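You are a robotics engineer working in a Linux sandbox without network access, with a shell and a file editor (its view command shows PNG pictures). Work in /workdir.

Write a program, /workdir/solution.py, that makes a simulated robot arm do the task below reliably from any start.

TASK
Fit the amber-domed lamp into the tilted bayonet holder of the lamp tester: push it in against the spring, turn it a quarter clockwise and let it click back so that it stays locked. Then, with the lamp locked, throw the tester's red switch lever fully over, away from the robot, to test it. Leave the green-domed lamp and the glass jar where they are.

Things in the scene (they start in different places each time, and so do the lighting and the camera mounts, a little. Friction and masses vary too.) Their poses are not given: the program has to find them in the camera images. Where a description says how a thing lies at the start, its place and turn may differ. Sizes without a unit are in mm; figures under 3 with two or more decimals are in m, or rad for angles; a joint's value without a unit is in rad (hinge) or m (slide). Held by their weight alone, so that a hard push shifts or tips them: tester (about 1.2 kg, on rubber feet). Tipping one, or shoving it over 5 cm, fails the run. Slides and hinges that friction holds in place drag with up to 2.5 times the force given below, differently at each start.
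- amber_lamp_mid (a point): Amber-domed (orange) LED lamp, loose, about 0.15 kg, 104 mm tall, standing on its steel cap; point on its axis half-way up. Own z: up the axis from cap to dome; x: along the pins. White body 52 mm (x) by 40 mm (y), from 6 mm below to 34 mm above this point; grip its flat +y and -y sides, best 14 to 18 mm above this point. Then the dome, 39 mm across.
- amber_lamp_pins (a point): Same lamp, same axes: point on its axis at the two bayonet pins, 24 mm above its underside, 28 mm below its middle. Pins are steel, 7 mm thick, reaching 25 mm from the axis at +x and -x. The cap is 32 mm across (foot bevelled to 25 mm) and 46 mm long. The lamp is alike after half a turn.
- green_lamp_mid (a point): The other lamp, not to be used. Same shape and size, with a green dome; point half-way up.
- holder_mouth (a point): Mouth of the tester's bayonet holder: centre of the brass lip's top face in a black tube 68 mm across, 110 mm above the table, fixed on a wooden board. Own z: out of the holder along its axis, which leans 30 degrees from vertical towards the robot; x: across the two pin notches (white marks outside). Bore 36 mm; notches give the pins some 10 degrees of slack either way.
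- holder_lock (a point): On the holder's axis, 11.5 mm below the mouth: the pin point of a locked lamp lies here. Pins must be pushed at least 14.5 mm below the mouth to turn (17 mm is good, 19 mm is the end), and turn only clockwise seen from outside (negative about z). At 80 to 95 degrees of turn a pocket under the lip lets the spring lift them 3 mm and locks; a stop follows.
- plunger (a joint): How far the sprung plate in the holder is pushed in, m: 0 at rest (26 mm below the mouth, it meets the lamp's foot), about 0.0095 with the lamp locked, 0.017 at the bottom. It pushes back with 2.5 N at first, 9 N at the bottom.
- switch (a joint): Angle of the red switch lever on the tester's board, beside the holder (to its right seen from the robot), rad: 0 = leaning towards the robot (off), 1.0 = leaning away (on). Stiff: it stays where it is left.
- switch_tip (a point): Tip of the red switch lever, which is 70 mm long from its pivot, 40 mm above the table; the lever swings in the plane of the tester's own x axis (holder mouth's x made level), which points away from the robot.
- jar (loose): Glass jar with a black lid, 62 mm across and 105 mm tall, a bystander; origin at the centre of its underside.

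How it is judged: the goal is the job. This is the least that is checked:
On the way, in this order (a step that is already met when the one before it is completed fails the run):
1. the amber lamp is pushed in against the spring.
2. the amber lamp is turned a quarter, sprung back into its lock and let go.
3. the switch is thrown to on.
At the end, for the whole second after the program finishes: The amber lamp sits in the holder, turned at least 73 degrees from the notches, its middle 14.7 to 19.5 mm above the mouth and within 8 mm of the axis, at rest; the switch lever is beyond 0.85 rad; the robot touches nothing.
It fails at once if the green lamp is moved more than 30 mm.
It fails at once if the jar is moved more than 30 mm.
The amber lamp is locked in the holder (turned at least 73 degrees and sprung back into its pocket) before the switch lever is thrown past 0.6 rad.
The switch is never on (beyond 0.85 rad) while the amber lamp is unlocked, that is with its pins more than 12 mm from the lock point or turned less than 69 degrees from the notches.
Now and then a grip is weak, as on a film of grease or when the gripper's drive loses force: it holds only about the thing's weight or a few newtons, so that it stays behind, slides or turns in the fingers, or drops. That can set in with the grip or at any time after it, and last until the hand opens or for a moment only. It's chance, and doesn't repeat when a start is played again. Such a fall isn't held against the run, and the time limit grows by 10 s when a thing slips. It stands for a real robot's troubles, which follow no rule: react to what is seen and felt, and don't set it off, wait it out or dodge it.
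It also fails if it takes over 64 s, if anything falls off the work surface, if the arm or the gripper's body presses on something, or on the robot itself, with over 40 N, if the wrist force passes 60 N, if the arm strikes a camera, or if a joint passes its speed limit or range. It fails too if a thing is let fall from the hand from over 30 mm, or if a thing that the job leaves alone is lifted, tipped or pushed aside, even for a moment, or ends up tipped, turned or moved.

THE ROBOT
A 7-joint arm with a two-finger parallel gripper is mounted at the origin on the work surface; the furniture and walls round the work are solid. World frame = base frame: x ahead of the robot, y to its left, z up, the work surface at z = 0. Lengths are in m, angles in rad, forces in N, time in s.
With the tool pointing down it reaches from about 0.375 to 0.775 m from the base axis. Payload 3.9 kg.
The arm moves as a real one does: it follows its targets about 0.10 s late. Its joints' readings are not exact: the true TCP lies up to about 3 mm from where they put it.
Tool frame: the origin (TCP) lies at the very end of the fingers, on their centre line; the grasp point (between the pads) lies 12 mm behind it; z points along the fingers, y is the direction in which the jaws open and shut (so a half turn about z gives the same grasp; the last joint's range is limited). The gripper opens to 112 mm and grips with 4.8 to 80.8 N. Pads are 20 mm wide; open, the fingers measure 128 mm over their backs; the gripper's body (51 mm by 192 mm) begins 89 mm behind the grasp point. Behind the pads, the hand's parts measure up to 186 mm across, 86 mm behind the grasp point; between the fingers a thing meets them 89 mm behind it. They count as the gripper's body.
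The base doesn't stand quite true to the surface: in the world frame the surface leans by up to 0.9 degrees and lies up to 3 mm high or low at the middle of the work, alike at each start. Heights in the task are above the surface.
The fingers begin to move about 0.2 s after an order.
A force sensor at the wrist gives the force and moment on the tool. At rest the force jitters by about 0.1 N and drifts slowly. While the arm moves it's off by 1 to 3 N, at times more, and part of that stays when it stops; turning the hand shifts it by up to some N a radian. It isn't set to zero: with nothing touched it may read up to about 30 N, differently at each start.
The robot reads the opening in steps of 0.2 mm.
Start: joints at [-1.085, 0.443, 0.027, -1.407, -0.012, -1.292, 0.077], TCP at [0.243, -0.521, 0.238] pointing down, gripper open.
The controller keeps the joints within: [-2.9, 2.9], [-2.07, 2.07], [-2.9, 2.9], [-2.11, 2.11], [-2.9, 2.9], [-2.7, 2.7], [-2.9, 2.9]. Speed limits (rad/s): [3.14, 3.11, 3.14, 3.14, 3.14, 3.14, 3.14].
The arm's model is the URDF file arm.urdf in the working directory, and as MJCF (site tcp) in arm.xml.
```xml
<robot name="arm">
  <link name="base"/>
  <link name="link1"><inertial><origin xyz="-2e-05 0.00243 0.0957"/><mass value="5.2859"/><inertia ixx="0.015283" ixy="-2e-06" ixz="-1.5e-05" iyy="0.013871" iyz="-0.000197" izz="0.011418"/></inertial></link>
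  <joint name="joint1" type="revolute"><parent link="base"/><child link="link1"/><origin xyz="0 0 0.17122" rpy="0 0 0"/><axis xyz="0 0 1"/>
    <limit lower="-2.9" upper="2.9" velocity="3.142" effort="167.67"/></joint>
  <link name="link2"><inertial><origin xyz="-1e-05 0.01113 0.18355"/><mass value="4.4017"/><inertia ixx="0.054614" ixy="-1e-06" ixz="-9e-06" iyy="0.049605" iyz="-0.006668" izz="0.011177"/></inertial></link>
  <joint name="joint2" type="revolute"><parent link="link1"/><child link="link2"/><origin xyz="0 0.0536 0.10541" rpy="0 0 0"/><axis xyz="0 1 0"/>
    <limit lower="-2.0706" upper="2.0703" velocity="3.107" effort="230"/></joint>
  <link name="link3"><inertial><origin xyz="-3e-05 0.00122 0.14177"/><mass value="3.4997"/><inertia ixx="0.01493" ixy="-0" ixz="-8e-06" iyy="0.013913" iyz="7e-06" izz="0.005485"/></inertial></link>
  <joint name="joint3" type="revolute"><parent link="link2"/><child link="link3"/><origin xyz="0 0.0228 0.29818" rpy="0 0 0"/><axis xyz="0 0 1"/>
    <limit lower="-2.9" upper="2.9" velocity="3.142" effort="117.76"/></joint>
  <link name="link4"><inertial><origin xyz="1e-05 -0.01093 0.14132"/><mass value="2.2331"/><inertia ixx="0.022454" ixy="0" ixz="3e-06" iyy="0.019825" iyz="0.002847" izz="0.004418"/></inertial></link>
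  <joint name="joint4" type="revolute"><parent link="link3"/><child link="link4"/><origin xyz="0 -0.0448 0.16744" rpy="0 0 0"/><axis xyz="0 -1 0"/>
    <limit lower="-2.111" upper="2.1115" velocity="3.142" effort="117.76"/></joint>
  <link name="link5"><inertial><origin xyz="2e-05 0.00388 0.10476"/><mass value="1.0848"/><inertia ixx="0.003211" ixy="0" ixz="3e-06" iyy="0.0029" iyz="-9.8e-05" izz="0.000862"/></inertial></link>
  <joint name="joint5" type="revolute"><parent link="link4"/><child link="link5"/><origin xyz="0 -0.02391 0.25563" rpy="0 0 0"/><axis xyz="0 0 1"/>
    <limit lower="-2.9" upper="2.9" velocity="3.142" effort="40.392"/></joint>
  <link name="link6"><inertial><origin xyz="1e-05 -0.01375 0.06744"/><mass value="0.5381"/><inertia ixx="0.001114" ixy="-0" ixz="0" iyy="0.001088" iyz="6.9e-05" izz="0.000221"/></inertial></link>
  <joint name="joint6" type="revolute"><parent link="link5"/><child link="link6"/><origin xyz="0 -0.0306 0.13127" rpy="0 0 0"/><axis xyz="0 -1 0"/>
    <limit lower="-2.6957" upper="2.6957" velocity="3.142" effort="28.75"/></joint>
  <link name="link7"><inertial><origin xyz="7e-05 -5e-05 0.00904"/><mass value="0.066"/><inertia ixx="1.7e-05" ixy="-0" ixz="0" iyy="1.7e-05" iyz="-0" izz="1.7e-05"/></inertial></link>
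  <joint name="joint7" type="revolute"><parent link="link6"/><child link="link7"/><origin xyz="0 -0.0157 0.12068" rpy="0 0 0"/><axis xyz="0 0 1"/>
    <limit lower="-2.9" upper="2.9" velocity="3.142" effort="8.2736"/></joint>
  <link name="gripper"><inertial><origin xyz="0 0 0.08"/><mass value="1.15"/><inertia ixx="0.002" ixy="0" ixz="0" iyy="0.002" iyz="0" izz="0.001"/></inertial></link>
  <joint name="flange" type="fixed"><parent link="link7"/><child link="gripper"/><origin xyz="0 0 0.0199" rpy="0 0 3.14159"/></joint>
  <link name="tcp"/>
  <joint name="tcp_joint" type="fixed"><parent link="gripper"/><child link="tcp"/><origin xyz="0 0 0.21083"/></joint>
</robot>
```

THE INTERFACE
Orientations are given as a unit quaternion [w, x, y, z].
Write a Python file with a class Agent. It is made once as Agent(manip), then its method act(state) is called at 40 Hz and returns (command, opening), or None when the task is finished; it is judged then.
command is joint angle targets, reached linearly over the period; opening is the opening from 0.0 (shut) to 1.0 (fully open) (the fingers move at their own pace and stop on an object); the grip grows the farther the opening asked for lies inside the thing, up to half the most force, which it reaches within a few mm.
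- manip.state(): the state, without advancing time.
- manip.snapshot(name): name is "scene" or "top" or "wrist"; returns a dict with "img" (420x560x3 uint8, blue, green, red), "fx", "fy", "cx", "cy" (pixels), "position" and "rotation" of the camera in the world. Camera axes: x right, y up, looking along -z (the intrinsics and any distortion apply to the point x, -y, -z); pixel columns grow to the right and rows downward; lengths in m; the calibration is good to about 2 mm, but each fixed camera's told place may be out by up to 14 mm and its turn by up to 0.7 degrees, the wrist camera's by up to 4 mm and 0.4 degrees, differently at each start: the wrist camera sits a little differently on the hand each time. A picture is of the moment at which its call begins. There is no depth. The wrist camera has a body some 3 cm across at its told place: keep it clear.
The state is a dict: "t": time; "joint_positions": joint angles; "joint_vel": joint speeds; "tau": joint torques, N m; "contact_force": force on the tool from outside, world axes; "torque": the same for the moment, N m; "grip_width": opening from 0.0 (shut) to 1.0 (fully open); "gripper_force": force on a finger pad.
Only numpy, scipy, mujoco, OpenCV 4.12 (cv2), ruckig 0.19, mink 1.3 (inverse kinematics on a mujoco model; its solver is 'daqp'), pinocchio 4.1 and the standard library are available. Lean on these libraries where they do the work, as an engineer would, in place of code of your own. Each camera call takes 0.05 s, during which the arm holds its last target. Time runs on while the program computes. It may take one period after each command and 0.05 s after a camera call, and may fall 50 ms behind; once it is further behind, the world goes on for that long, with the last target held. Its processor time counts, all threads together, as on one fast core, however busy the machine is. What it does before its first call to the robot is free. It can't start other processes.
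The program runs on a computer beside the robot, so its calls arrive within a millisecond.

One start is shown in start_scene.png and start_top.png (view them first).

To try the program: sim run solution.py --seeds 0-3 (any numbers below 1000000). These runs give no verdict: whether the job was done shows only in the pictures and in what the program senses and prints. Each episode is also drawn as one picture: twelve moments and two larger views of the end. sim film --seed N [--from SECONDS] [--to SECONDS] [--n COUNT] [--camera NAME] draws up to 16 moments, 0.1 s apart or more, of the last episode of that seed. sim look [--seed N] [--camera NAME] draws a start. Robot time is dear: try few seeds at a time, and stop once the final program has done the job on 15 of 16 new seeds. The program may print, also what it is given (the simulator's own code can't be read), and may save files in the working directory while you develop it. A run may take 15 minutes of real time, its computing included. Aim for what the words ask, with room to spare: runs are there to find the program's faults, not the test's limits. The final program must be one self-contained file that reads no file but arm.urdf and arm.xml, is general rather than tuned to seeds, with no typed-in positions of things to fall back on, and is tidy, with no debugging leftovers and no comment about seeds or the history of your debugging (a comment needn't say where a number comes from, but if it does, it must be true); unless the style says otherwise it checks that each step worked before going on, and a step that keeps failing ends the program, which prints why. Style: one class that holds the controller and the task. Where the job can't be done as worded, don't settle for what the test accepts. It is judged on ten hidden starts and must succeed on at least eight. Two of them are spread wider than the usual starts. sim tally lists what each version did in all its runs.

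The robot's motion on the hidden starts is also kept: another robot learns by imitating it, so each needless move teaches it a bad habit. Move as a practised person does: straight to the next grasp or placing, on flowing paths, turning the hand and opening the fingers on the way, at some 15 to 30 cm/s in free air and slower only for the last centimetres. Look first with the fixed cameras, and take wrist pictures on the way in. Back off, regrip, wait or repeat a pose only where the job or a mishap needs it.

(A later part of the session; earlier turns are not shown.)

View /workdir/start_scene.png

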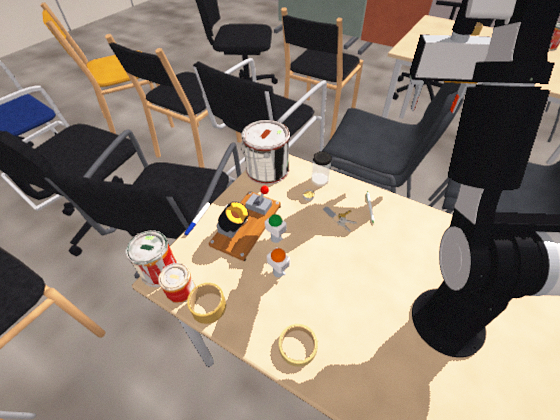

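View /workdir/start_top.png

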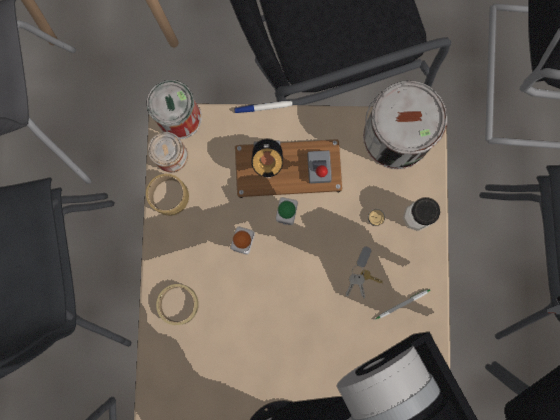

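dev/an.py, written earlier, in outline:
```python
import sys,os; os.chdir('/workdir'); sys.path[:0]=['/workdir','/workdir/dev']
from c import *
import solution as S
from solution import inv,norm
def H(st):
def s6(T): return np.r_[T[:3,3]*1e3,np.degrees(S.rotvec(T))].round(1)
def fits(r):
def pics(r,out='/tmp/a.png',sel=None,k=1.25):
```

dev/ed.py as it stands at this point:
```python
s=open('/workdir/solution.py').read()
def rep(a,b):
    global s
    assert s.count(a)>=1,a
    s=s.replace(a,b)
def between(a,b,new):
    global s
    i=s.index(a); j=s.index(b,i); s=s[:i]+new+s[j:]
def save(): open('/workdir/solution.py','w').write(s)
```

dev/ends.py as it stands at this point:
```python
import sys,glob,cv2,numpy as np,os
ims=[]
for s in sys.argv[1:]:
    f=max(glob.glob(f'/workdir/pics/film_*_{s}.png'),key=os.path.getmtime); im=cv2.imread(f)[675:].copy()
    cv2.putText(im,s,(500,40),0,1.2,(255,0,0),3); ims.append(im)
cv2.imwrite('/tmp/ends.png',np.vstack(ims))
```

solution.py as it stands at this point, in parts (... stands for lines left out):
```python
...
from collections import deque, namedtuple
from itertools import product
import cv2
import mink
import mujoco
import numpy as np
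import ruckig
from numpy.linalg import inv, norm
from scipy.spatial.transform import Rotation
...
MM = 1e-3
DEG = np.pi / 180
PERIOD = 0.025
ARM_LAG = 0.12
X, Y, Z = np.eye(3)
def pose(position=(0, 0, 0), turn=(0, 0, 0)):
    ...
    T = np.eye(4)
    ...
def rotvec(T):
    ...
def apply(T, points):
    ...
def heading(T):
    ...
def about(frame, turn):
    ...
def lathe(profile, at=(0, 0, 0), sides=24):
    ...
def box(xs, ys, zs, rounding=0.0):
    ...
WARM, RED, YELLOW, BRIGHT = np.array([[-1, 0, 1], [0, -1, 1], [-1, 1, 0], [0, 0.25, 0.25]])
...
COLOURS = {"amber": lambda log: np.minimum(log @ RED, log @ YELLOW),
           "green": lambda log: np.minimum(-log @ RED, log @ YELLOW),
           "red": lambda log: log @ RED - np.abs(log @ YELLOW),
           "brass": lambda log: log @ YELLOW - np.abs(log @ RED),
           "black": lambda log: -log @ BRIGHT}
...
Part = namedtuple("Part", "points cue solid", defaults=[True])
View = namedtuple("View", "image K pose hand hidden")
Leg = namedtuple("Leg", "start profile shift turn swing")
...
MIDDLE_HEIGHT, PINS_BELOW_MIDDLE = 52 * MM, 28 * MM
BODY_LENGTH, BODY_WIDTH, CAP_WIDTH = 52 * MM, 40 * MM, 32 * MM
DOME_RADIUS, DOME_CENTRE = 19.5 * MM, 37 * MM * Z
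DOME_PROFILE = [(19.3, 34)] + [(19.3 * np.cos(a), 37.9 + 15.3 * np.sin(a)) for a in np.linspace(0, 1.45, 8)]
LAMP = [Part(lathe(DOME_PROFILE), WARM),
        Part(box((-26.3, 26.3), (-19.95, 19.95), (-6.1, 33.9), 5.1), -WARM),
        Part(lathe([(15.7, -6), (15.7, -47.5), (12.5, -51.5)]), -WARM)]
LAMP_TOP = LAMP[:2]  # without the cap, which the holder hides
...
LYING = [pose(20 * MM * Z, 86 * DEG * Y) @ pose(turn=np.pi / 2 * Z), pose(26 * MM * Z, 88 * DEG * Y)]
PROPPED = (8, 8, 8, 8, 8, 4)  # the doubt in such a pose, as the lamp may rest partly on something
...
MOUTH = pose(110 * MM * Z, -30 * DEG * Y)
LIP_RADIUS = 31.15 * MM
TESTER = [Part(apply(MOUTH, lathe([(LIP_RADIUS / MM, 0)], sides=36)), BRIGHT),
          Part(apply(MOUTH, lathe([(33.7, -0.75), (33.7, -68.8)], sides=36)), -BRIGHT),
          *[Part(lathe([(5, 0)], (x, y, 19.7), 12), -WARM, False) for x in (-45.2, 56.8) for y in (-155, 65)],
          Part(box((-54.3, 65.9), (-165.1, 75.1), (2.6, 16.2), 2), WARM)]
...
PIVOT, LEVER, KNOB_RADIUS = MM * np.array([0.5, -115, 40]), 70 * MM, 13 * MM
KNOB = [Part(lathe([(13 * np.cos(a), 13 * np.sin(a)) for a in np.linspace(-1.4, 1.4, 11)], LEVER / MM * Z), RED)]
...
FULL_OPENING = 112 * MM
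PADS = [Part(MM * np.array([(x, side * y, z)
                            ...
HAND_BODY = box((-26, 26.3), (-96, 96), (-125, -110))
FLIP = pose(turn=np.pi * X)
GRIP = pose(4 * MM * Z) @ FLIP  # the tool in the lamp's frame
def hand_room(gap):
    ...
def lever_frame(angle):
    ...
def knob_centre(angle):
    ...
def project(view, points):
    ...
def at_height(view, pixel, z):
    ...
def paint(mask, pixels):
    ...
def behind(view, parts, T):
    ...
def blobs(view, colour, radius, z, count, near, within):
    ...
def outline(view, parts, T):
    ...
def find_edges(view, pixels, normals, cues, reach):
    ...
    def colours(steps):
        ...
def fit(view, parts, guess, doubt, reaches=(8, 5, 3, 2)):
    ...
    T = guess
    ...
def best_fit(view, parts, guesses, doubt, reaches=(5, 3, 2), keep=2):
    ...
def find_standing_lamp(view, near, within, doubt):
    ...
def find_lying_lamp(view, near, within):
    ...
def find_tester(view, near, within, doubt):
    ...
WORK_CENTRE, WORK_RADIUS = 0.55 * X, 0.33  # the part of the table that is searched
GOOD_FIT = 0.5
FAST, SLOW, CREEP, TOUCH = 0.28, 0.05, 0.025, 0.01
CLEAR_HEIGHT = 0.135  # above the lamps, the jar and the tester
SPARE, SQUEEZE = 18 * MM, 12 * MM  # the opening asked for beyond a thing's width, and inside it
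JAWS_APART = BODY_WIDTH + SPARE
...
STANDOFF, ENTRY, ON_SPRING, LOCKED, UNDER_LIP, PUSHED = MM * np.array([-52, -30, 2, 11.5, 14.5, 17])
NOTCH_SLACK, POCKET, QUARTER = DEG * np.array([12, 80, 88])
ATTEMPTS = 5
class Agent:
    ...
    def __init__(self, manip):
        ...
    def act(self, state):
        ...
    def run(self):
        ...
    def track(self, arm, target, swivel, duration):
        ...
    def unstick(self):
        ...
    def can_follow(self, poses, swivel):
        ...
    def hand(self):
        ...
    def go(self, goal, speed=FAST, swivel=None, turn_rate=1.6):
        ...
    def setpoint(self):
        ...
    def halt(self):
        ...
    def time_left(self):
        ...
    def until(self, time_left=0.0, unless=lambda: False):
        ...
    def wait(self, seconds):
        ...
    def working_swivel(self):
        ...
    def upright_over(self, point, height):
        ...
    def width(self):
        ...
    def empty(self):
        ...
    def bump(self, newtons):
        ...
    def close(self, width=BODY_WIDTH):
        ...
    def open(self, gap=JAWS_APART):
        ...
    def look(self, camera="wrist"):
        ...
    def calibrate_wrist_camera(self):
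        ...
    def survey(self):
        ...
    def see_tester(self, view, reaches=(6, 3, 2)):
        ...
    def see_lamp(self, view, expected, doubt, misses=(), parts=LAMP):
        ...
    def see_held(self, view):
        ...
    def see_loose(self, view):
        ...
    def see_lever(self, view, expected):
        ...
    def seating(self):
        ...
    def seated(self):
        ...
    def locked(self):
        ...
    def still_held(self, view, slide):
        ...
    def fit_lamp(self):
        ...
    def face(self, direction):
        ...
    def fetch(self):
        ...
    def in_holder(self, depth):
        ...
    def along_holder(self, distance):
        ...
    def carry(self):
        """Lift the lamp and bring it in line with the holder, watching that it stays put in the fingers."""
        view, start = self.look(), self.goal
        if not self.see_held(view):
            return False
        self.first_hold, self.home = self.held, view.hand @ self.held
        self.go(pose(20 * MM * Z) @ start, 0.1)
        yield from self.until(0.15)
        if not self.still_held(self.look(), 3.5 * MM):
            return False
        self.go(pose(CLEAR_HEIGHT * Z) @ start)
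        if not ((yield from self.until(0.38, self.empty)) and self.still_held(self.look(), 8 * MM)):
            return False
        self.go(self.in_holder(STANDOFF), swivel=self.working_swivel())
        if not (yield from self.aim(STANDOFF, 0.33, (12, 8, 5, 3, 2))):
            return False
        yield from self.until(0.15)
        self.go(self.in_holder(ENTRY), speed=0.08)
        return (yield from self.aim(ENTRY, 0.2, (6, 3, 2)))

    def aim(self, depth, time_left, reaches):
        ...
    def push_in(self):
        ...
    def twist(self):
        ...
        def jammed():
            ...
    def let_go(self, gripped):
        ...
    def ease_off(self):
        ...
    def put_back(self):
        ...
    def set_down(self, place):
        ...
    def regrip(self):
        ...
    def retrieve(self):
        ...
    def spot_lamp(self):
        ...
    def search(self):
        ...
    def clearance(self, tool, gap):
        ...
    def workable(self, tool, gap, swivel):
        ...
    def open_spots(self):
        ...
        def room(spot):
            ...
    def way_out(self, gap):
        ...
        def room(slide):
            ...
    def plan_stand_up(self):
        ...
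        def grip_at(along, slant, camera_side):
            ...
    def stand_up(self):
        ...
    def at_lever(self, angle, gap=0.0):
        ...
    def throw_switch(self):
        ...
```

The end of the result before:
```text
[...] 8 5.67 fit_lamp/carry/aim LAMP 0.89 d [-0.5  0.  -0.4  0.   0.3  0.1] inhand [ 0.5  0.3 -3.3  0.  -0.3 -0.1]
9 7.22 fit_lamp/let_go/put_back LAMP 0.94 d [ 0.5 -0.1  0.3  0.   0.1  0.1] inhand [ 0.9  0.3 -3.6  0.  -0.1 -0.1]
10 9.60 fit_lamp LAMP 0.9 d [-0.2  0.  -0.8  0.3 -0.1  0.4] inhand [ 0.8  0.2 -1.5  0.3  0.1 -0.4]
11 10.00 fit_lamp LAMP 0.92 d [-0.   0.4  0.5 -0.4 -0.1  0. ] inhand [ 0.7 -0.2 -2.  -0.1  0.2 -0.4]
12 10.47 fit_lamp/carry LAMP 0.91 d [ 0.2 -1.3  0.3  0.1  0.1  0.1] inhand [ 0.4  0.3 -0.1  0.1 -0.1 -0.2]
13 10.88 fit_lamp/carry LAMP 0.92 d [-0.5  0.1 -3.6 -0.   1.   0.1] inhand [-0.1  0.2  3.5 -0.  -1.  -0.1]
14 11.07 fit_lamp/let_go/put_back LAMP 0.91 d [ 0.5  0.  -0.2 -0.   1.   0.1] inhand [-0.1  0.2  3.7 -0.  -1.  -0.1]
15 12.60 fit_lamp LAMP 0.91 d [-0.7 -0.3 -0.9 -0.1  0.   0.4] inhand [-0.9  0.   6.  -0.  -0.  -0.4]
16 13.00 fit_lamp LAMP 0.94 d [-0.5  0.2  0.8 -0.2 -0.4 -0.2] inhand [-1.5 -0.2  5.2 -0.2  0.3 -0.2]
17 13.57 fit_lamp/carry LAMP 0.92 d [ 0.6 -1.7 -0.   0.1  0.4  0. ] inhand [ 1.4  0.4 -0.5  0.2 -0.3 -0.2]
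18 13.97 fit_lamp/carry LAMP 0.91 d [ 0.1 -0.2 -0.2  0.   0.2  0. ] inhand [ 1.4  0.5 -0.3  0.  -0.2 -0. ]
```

```bash
cd /workdir; python dev/an.py 112 15.0 18.2 2| tail -n +24
```

```text
18 13.97 fit_lamp/carry LAMP 0.91 d [ 0.1 -0.2 -0.2  0.   0.2  0. ] inhand [ 1.4  0.5 -0.3  0.  -0.2 -0. ]
19 14.53 fit_lamp/carry LAMP 0.91 d [ 0.1 -0.   0.2  0.   0.4  0.1] inhand [ 1.4  0.5 -0.5  0.  -0.4 -0.1]
20 15.57 fit_lamp/carry/aim LAMP 0.94 d [-1.6  0.3 -2.8  0.   2.6  0.1] inhand [-0.2  0.1  2.3  0.  -2.6 -0.1]
20 15.57 fit_lamp/carry/aim TESTER 0.52 d [ 1.6 -0.6 -6.7 -1.1  1.  -0.6] [629.5  90.2 -10.8  -1.    1.1 -11.5]
20 15.57 fit_lamp/carry/aim TESTER 0.13 d [  6.1  -2.2 -15.5   0.    0.3  -0.6] [632.4 102.4 -31.4  -1.4   2.8  -4.9]
21 16.15 fit_lamp/carry/aim LAMP 0.91 d [ 0.2  0.   0.2  0.  -0.2  0. ] inhand [ 0.   0.1  2.1  0.1 -2.4 -0.1]
21 16.15 fit_lamp/carry/aim TESTER 0.97 d [-2.5 -3.5  4.   0.8 -0.7  0.2] [626.5  87.3  -6.7  -0.3   0.3 -11.3]
22 17.60 fit_lamp/push_in LAMP 0.92 d [-0.3 -0.1 -0.3  0.   0.2  0. ] inhand [-0.2  0.2  2.4  0.1 -2.6 -0.1]
22 17.60 fit_lamp/push_in TESTER 0.94 d [ 0.1  0.6  1.3  0.1 -0.   0. ] [626.7  87.8  -5.4  -0.3   0.3 -11.2]
23 19.57 fit_lamp LAMP 0.92 d [ 1.5  0.3  0.7  0.2 -0.5  0.2] inhand [ 0.6  0.3  1.8  0.3 -2.1 -0.4]
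23 19.57 fit_lamp TESTER 0.98 d [ 0.1  0.2 -0.3 -0.1 -0.1 -0.1] [626.8  88.1  -5.7  -0.4   0.2 -11.3]
23 19.57 fit_lamp KNOB 1.0 d [ 0.  -0.1  0.   0.   6.7  0. ] 
24 21.90 throw_switch TESTER 0.97 d [ 0.7  1.6  2.2  0.  -0.   0.1] [627.9  89.5  -3.4  -0.3   0.2 -11.2]
24 21.90 throw_switch KNOB 1.0 d [ 0.  -0.3 -0.   0.  -1.   0. ] 
15.00 arry/aim/until v0.241 pins [-105.5 -181.8  121.2] 11 F [0. 0. 0.] Mz -0.12 w 39.9 40.2
15.05 arry/aim/until v0.266 pins [ -97.8 -172.3  117.3] 10 F [ 0.4 -3.2 -0.9] Mz -0.12 w 39.9 40.2
15.10 arry/aim/until v0.277 pins [ -91.5 -160.7  112.8] 9 F [-1.6 -2.  -2.3] Mz -0.12 w 39.9 40.2
15.15 arry/aim/until v0.281 pins [ -85.4 -148.4  108.5] 8 F [-1.  -2.1 -1.5] Mz -0.12 w 39.9 40.2
15.20 arry/aim/until v0.283 pins [ -78.7 -136.   104.5] 8 F [-1.9 -1.8 -1.5] Mz -0.11 w 39.9 16.4
15.25 arry/aim/until v0.283 pins [ -71.7 -123.6  100.7] 7 F [-1.2 -2.7 -2.2] Mz -0.11 w 39.7 40.4
15.30 arry/aim/until v0.281 pins [ -64.7 -111.3   96.6] 6 F [-1.  -4.1 -1.7] Mz -0.1 w 39.7 40.4
15.35 arry/aim/until v0.280 pins [-57.9 -99.3  92.3] 5 F [-0.4 -2.6 -1.5] Mz -0.09 w 39.7 40.4
15.40 arry/aim/until v0.280 pins [-51.  -87.3  88. ] 5 F [-0.7 -4.4 -2. ] Mz -0.1 w 39.7 40.4
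15.45 arry/aim/until v0.281 pins [-44.1 -75.4  83.7] 4 F [-2.3 -2.7 -1.8] Mz -0.08 w 39.7 40.4
15.50 arry/aim/until v0.282 pins [-37.1 -63.5  79.4] 3 F [-1.8 -1.9 -0.6] Mz -0.08 w 39.7 40.4
15.55 arry/aim/until v0.271 pins [-30.1 -51.6  75.1] 3 F [ 0.7 -0.2  1.3] Mz -0.08 w 39.7 40.4
15.65 mp/carry/until v0.137 pins [-23.8 -33.7  71. ] 2 F [-1.3  0.3 -1.1] Mz -0.09 w 39.7 40.4
15.70 mp/carry/until v0.141 pins [-21.6 -27.8  68.6] 2 F [-1.1 -3.5 -1.7] Mz -0.07 w 39.7 40.4
15.75 mp/carry/until v0.173 pins [-17.7 -21.7  66.1] 1 F [-0.1 -3.4 -2. ] Mz -0.07 w 39.7 40.4
15.80 mp/carry/until v0.172 pins [-13.  -14.3  63.5] 0 F [-1.2 -0.1 -2.7] Mz -0.05 w 39.7 40.4
15.85 arry/aim/until v0.141 pins [-7.9 -7.9 60.9] 0 F [ 0.4 -1.3 -2.4] Mz -0.06 w 39.7 40.4
15.90 arry/aim/until v0.097 pins [-4.2 -2.9 58.5] 0 F [ 0.  -0.1 -1.5] Mz -0.05 w 39.7 40.4
15.95 arry/aim/until v0.062 pins [-2.1  0.4 56.5] 0 F [ 0.5 -0.5 -0.2] Mz -0.06 w 39.7 40.4
16.00 arry/aim/until v0.046 pins [-1.1  2.3 54.6] 0 F [ 0.2 -0.8 -0.2] Mz -0.05 w 39.7 40.4
16.05 arry/aim/until v0.067 pins [-0.3  2.3 52.3] 0 F [ 1.6 -3.6 -0.6] Mz -0.04 w 39.7 40.4
16.10 arry/aim/until v0.081 pins [-0.8  3.6 49.1] 0 F [ 0.3 -1.2 -0.2] Mz -0.06 w 39.7 40.4
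16.15 /push_in/until v0.073 pins [ 0.4  9.5 40. ] 1 F [-0.5 -1.5 -0.3] Mz -0.05 w 39.7 40.4
16.25 /push_in/until v0.050 pins [ 0.4  8.6 33.2] 1 F [-0.8 -2.4 -1.1] Mz -0.04 w 39.7 40.4
16.30 /push_in/until v0.060 pins [ 1.2  8.3 30.7] 1 F [-0.2 -2.2 -1. ] Mz -0.05 w 39.7 40.4
16.35 /push_in/until v0.068 pins [ 2.2  7.4 27.9] 0 F [ 0.2 -1.5 -1.7] Mz -0.04 w 39.7 40.4
16.40 /push_in/until v0.045 pins [ 2.5  5.8 25.1] 0 F [-0.4 -2.5 -1.4] Mz -0.04 w 39.7 40.4
16.45 /push_in/until v0.031 pins [ 2.9  4.9 23.4] 0 F [-2.2 -5.2  2.3] Mz -0.06 w 39.7 40.4
16.50 /push_in/until v0.030 pins [ 2.7  3.9 22.4] 0 F [-0.5 -4.5  1.1] Mz -0.05 w 39.7 40.4
16.55 /push_in/until v0.027 pins [ 2.1  3.2 21.4] 0 F [-0.4 -4.   0.3] Mz -0.05 w 39.7 40.4
16.60 /push_in/until v0.035 pins [ 1.5  2.7 20.2] 0 F [-0.1 -4.4  0. ] Mz -0.05 w 39.7 40.4
16.65 /push_in/until v0.049 pins [ 1.3  2.4 18.4] 0 F [ 0.2 -2.9 -0.9] Mz -0.06 w 39.7 40.4
16.70 /push_in/until v0.068 pins [ 0.8  1.6 15.9] 0 F [-0.  -2.  -1.3] Mz -0.04 w 39.7 40.4
16.75 /push_in/until v0.078 pins [-0.5  0.3 12.7] 0 F [-0.2 -2.4 -1.4] Mz -0.06 w 39.7 40.4
16.80 /push_in/until v0.058 pins [-1.1 -0.8  9.6] 0 F [ 2.3  0.2 -0.6] Mz -0.05 w 39.7 40.4
16.85 /push_in/until v0.055 pins [-0.7 -0.8  6.8] 0 F [ 0.2 -1.7 -2. ] Mz -0.06 w 39.7 40.4
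16.90 /push_in/until v0.052 pins [-0.4 -0.6  4.1] 0 F [-0.3 -2.5 -1.5] Mz -0.05 w 39.7 40.4
16.95 /push_in/until v0.050 pins [ 0.  -0.3  1.6] 0 F [-0.5 -2.1 -0.8] Mz -0.06 w 39.7 40.4
17.00 /push_in/until v0.048 pins [ 0.2  0.1 -0.9] 0 F [-1.4 -1.6  1.2] Mz -0.04 w 39.7 40.4
17.05 /push_in/until v0.048 pins [ 0.2  0.2 -3.3] 0 F [-0.7 -2.1  2.2] Mz -0.04 w 39.7 40.4
17.10 /push_in/until v0.045 pins [ 0.1  0.2 -5.6] 0 F [ 1.  -1.8  3.1] Mz -0.05 w 39.7 40.4
17.15 /push_in/until v0.034 pins [-0.   0.2 -7.8] 0 F [ 0.9 -1.4  3.4] Mz -0.05 w 39.7 40.4
17.20 /push_in/until v0.022 pins [-0.1  0.1 -9.3] 0 F [ 0.5 -1.4  4.3] Mz -0.04 w 39.7 40.4
17.25 /push_in/until v0.018 pins [ -0.1   0.1 -10.3] 0 F [ 0.9 -1.6  4.7] Mz -0.05 w 39.7 40.4
17.30 /push_in/until v0.018 pins [ -0.1   0.1 -11.2] 0 F [ 0.1 -1.2  5.3] Mz -0.05 w 39.7 40.4
17.35 /push_in/until v0.020 pins [ -0.    0.1 -12.2] 0 F [-0.2 -1.3  5.8] Mz -0.05 w 39.7 40.4
17.40 /push_in/until v0.023 pins [ -0.    0.1 -13.2] 0 F [-0.1 -1.8  5.8] Mz -0.06 w 39.7 40.4
17.45 /push_in/until v0.024 pins [ -0.    0.1 -14.4] 0 F [-0.1 -1.6  6.6] Mz -0.06 w 39.7 40.4
17.50 /push_in/until v0.021 pins [ -0.    0.1 -15.6] 0 F [-0.9 -0.8  6.9] Mz -0.06 w 39.7 40.4
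17.55 p/push_in/wait v0.012 pins [  0.    0.1 -16.5] 0 F [-0.4 -0.4  7.2] Mz -0.05 w 39.7 40.4
17.60 mp/twist/until v0.002 pins [ -1.1  -0.6 -18.4] 0 F [-0.2 -0.4  7.7] Mz -0.05 w 39.7 40.4
17.70 mp/twist/until v0.000 pins [ -1.1  -0.6 -18.6] 0 F [-0.1 -1.1  7.7] Mz -0.05 w 39.7 40.4
17.75 mp/twist/until v0.000 pins [ -1.1  -0.6 -18.6] 0 F [-0.1 -1.   7.5] Mz -0.04 w 39.7 40.4
17.80 mp/twist/until v0.001 pins [ -1.1  -0.6 -18.6] 0 F [ 0.  -0.7  7.4] Mz -0.06 w 39.7 40.4
17.85 mp/twist/until v0.001 pins [ -1.1  -0.7 -18.6] -1 F [ 0.3 -1.9  7.4] Mz -0.07 w 39.7 40.4
17.90 mp/twist/until v0.000 pins [ -1.1  -0.6 -18.6] -2 F [ 0.1 -2.3  7.7] Mz -0.07 w 39.7 40.4
17.95 mp/twist/until v0.010 pins [ -1.1  -0.7 -18.6] -3 F [-0.  -0.8  7.4] Mz -0.07 w 39.7 40.4
18.00 mp/twist/until v0.014 pins [ -0.9  -1.3 -18.5] -5 F [-0.5  0.3  7.6] Mz -0.07 w 39.7 40.4
18.05 mp/twist/until v0.013 pins [ -0.6  -1.9 -18.6] -8 F [-1.6  0.6  9.3] Mz -0.06 w 39.7 40.4
18.10 mp/twist/until v0.012 pins [  0.1  -2.  -18.7] -12 F [-0.3  3.8  7.7] Mz -0.07 w 39.7 40.4
18.15 mp/twist/until v0.004 pins [  0.5  -1.8 -18.8] -16 F [-2.5  1.6  7.5] Mz -0.05 w 39.7 40.4
18.20 mp/twist/until v0.002 pins [  0.7  -1.8 -18.9] -20 F [-2.   0.8  6.9] Mz -0.03 w 39.7 40.4
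```

```bash
cd /workdir; python - <<'EOF'
import sys; sys.path.insert(0,'dev')
from an import *
for n in (4,5,6,9,10,11,12,13,14,16,17,112):
    r=load('r%d'%n); L=r['log']
    P=[l for l in L if 'push_in' in l['where']][:20]
    rel=lambda l:S.apply(inv(l['tester']@S.MOUTH)@H(l['st'])@l['held'],np.array([0,0,-.028]))*1e3
    q=[round(f[4],2) for f in r['fits'] if f[1]=='TESTER' and 'aim' in r['pics'][f[0]]['where']]
    print(n,' '.join(f"{norm(rel(l)[:2]):.1f}@{rel(l)[2]:.0f}" for l in P[:14:2]),q)
EOF
```

```text
4 3.8@44 4.4@37 3.3@35 1.2@32 0.5@29 0.9@27 0.6@25 []
5 1.5@44 2.4@37 1.7@35 1.1@32 1.1@30 1.2@28 1.1@25 []
6 2.7@46 4.2@38 3.7@36 2.6@33 1.8@30 1.4@28 1.1@25 []
9 3.2@44 2.1@38 1.6@35 2.1@33 1.6@30 0.5@27 0.2@24 []
10 3.4@46 3.3@39 2.3@36 1.3@33 2.3@30 2.6@28 1.8@25 []
11 1.7@44 1.1@38 1.1@35 1.1@33 0.8@30 0.8@27 0.7@25 []
12 2.0@44 1.5@37 1.1@35 0.4@32 0.5@30 0.7@27 0.8@24 []
13 2.0@44 0.9@37 1.3@35 0.7@32 0.8@29 0.9@27 0.5@24 []
14 4.0@46 1.9@39 1.1@37 2.6@34 3.3@31 2.3@28 0.6@25 []
16 1.5@44 0.3@37 0.6@35 0.9@32 1.6@29 1.9@27 1.5@24 [np.float64(0.92), np.float64(0.96)]
17 3.9@45 2.1@38 2.4@36 3.0@34 3.5@31 3.5@29 3.1@26 [np.float64(0.95), np.float64(0.94)]
112 9.5@40 8.6@33 8.3@31 7.7@28 6.4@25 5.7@23 4.7@22 [np.float64(0.52), np.float64(0.13), np.float64(0.97)]
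```

```bash
cd /workdir/dev; cat > e13.py <<'EOF'
from ed import *
rep('''        return (yield from self.aim(ENTRY, 0.2, (6, 3, 2)))
''','''        if not (yield from self.aim(ENTRY, 0.2, (6, 3, 2))):
            return False
        if self.seating()[1] > 4.5 * MM:  # a large correction must be over before the cap reaches the lip
            yield from self.until()
        return True
''')
save()
EOF
python e13.py; cd ..; awk 'length>120{print FILENAME": "FNR}' solution.py; cat > dev/batch.sh <<'EOF'
cd /workdir; sim run solution.py --seeds $1-$2 | grep -v drawn | sed 's/(forces smoothed.*limit)//'; python dev/ends.py $(seq $1 $2); python -c "
import cv2,numpy as np
im=cv2.imread('/tmp/ends.png'); h=im.shape[0]//2; cv2.imwrite('/tmp/ends.png',cv2.resize(np.hstack([im[:h],im[h:]]),None,fx=.75,fy=.75,interpolation=cv2.INTER_AREA))"; sim tally | tail -1
EOF
bash dev/batch.sh 200 203
```

View /tmp/ends.png

```text
seed 200: ran (14.35 s)
  peaks : {'wrist_N': 7.44, 'joint_speed': 0.67}
seed 201: ran (14.22 s)
  peaks : {'wrist_N': 7.26, 'joint_speed': 0.68}
seed 202: ran (14.1 s)
  peaks : {'wrist_N': 6.89, 'joint_speed': 0.59}
seed 203: ran (14.32 s)
  peaks : {'wrist_N': 7.4, 'joint_speed': 0.66}
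4 run
version 19, solution.py as it stands: 4 runs, on seeds 200-203; peak wrist force 7 N, highest fall 0 mm, largest shift of a thing to be left alone 0 mm
```

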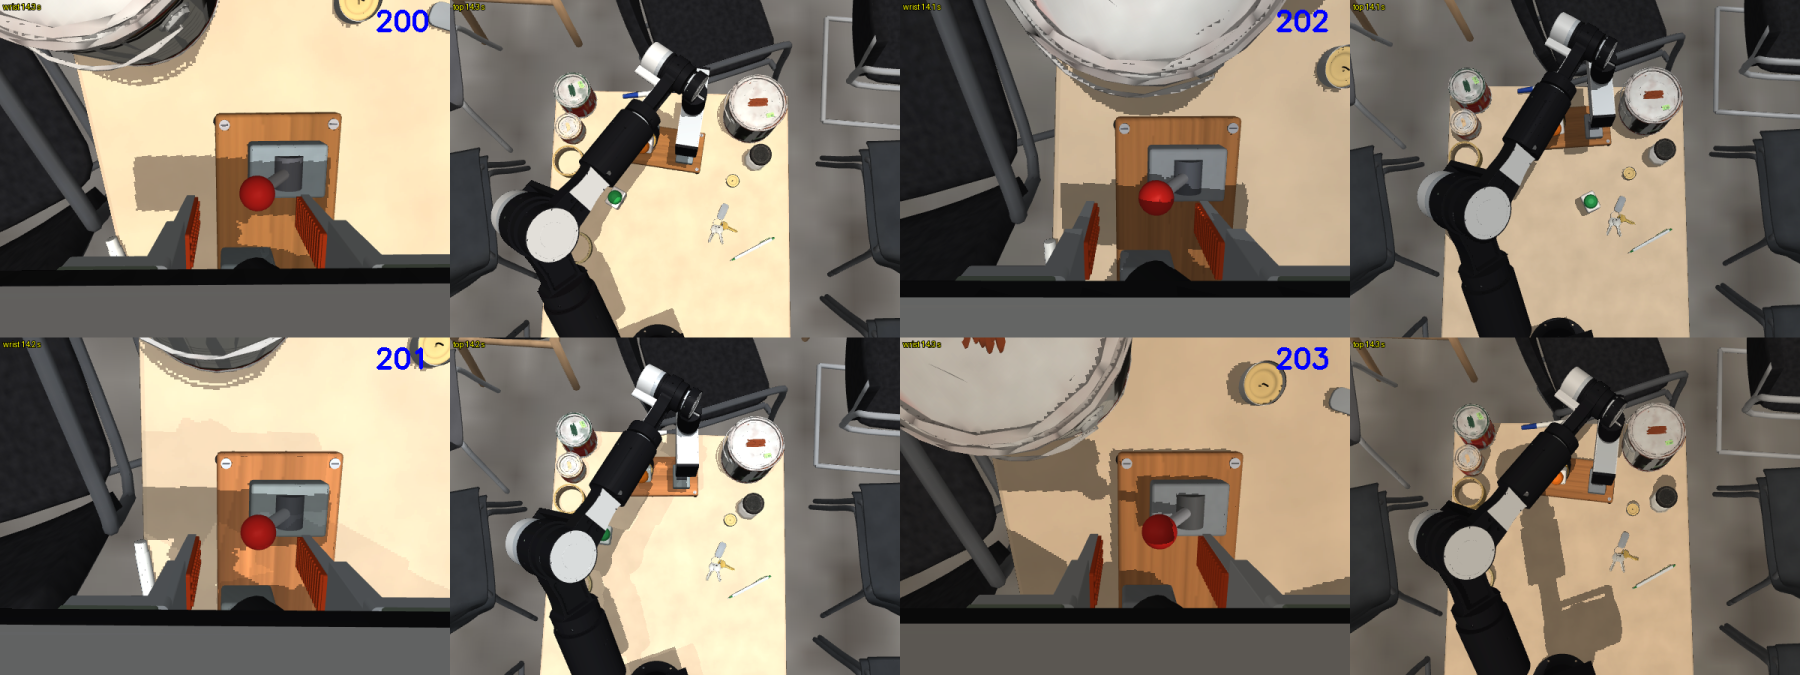

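```bash
cd /workdir; bash dev/batch.sh 204 209
```

View /tmp/ends.png

```text
seed 204: ran (13.85 s)
  peaks : {'wrist_N': 7.07, 'joint_speed': 0.55}
seed 205: ran (14.07 s)
  peaks : {'wrist_N': 6.95, 'joint_speed': 0.51}
seed 206: ran (14.17 s)
  peaks : {'wrist_N': 7.52, 'joint_speed': 0.68}
seed 207: ran (14.27 s)
  peaks : {'wrist_N': 7.46, 'joint_speed': 0.76}
seed 208: ran (14.27 s)
  peaks : {'wrist_N': 7.5, 'joint_speed': 0.51}
seed 209: ran (14.22 s)
  peaks : {'wrist_N': 7.66, 'joint_speed': 0.57}
6 run
version 19, solution.py as it stands: 10 runs, on seeds 200-209; peak wrist force 8 N, highest fall 0 mm, largest shift of a thing to be left alone 0 mm
```

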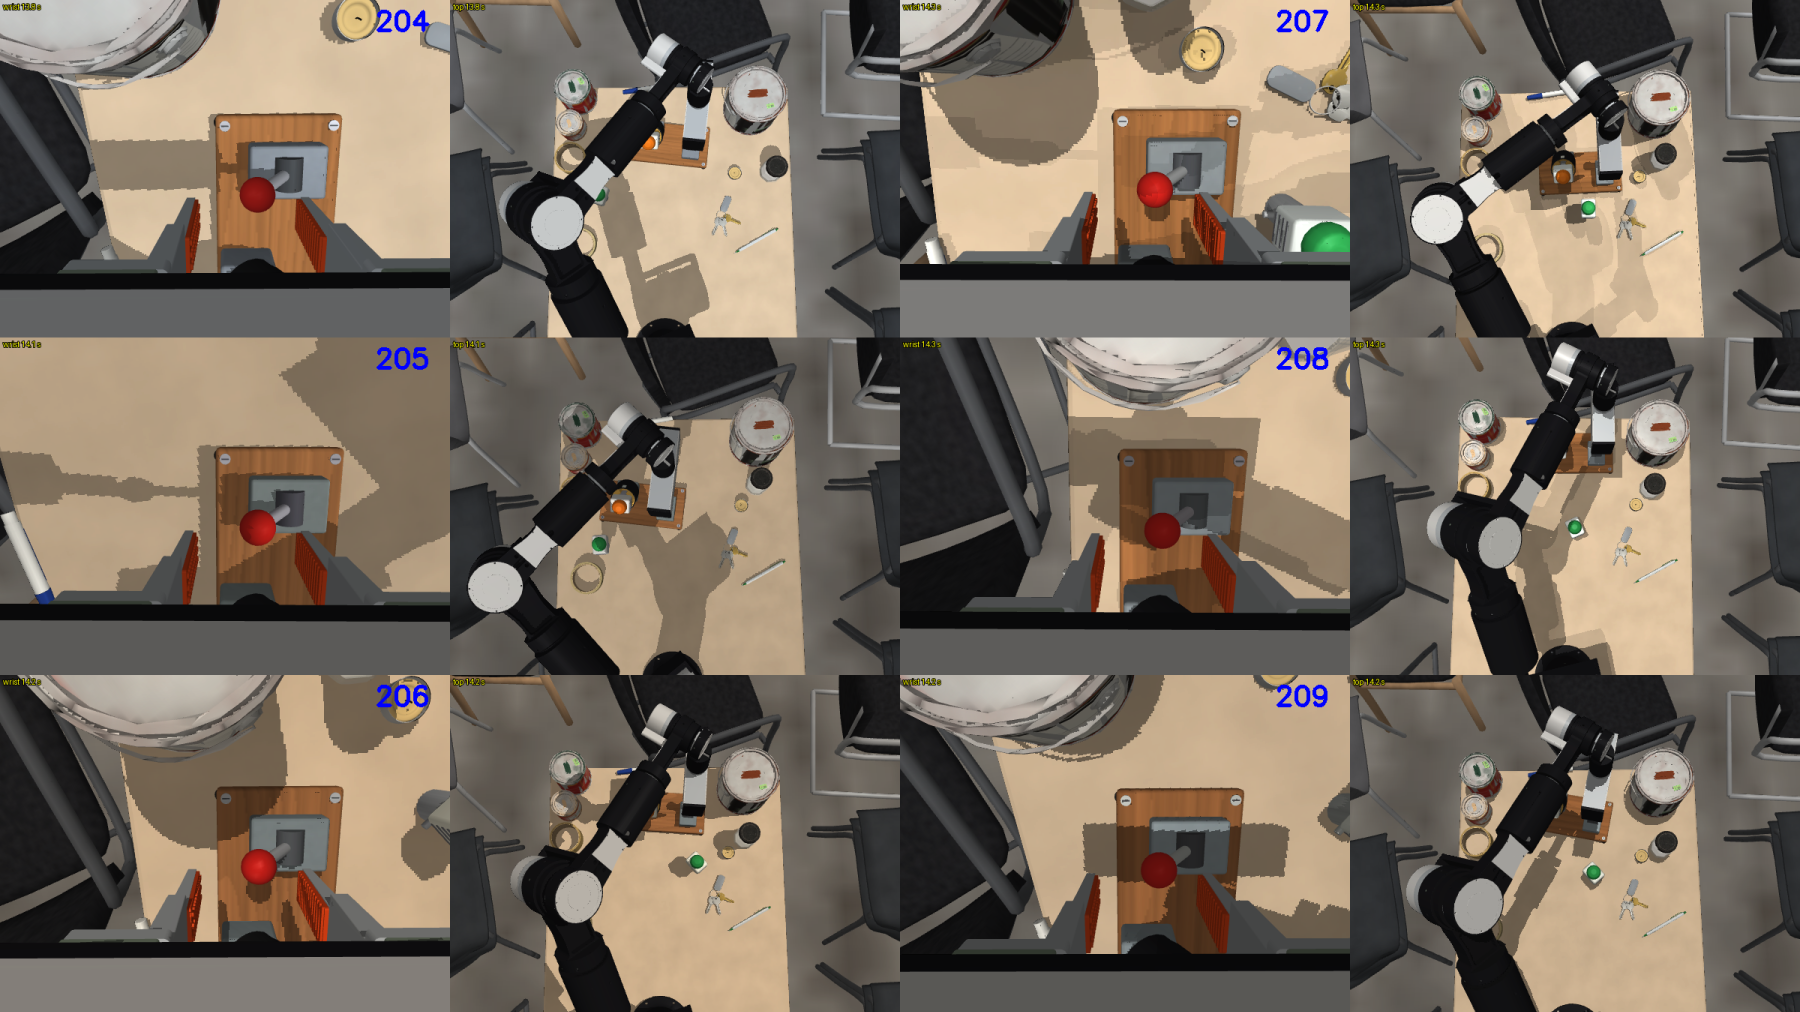

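```bash
cd /workdir; bash dev/batch.sh 210 215
```

View /tmp/ends.png

```text
seed 210: ran (14.7 s)
  peaks : {'wrist_N': 7.29, 'joint_speed': 0.51}
seed 211: ran (14.12 s)
  peaks : {'wrist_N': 6.88, 'joint_speed': 0.52}
seed 212: ran (14.57 s)
  peaks : {'wrist_N': 7.8, 'joint_speed': 0.67}
seed 213: ran (13.82 s)
  peaks : {'wrist_N': 6.8, 'joint_speed': 0.51}
seed 214: ran (14.0 s)
  peaks : {'wrist_N': 6.98, 'joint_speed': 0.75}
seed 215: ran (14.0 s)
  peaks : {'wrist_N': 6.91, 'joint_speed': 0.72}
6 run
version 19, solution.py as it stands: 16 runs, on seeds 200-215; peak wrist force 8 N, highest fall 0 mm, largest shift of a thing to be left alone 0 mm
```

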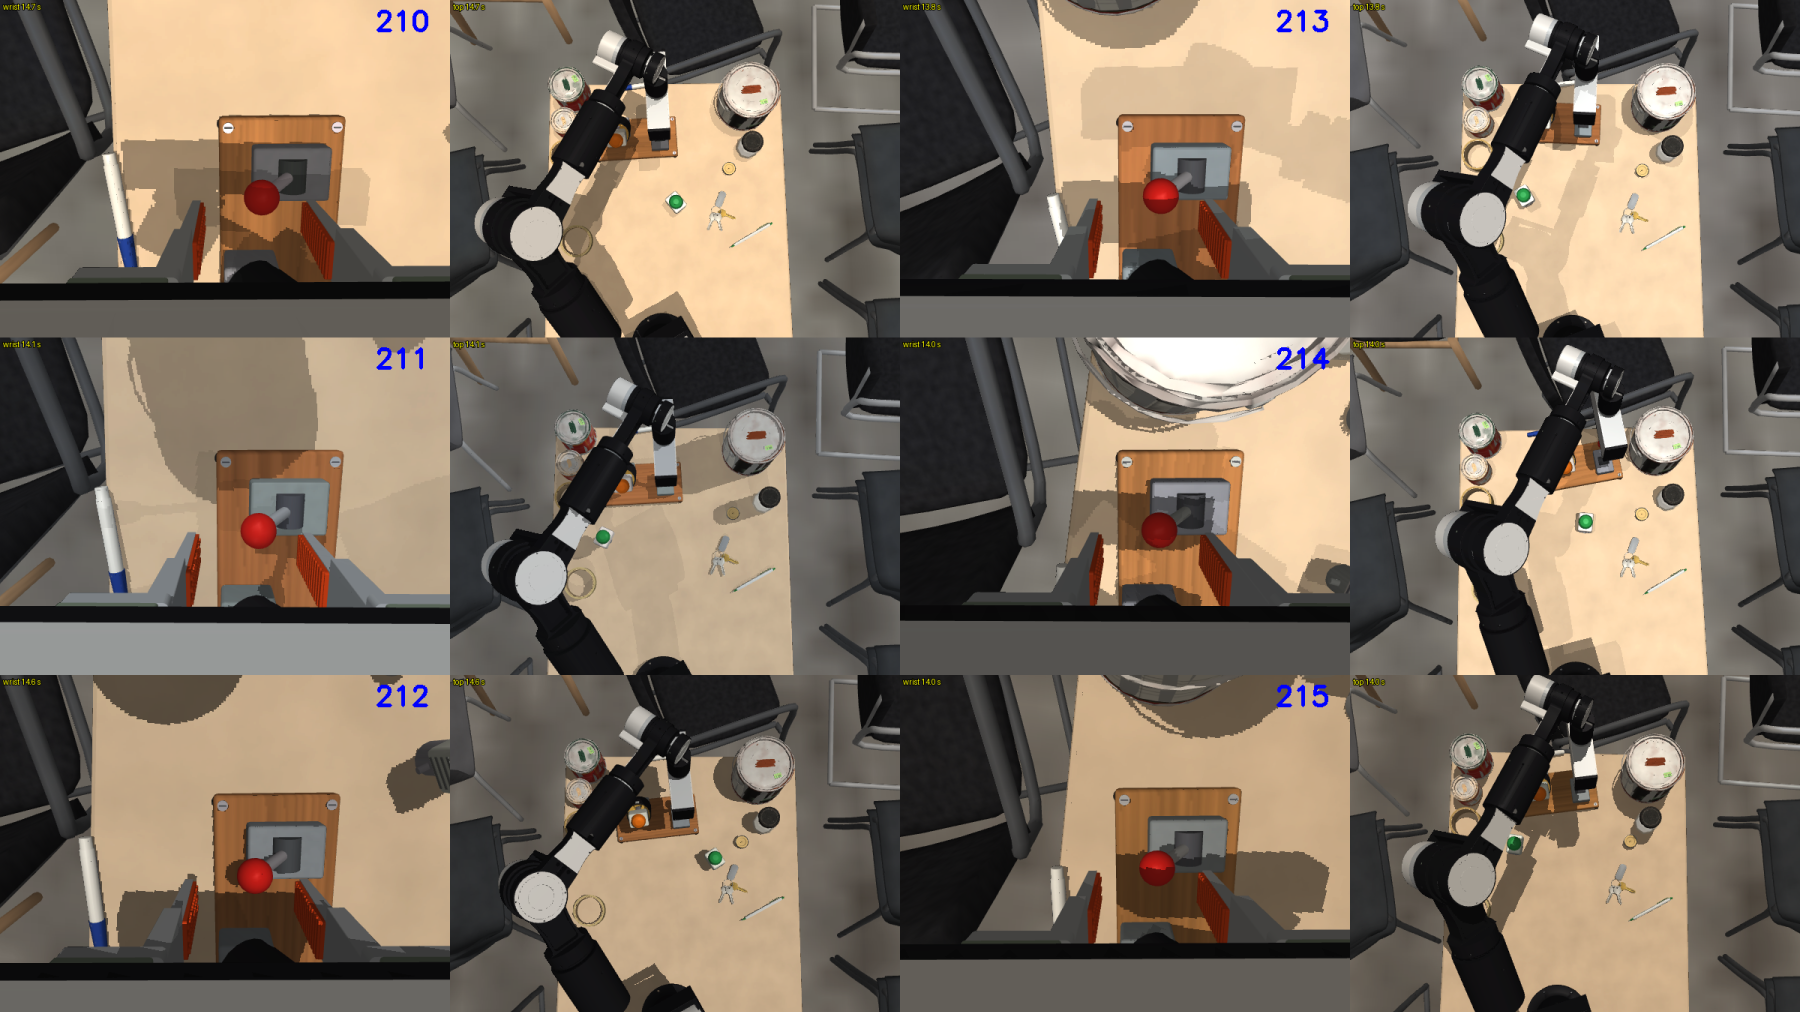

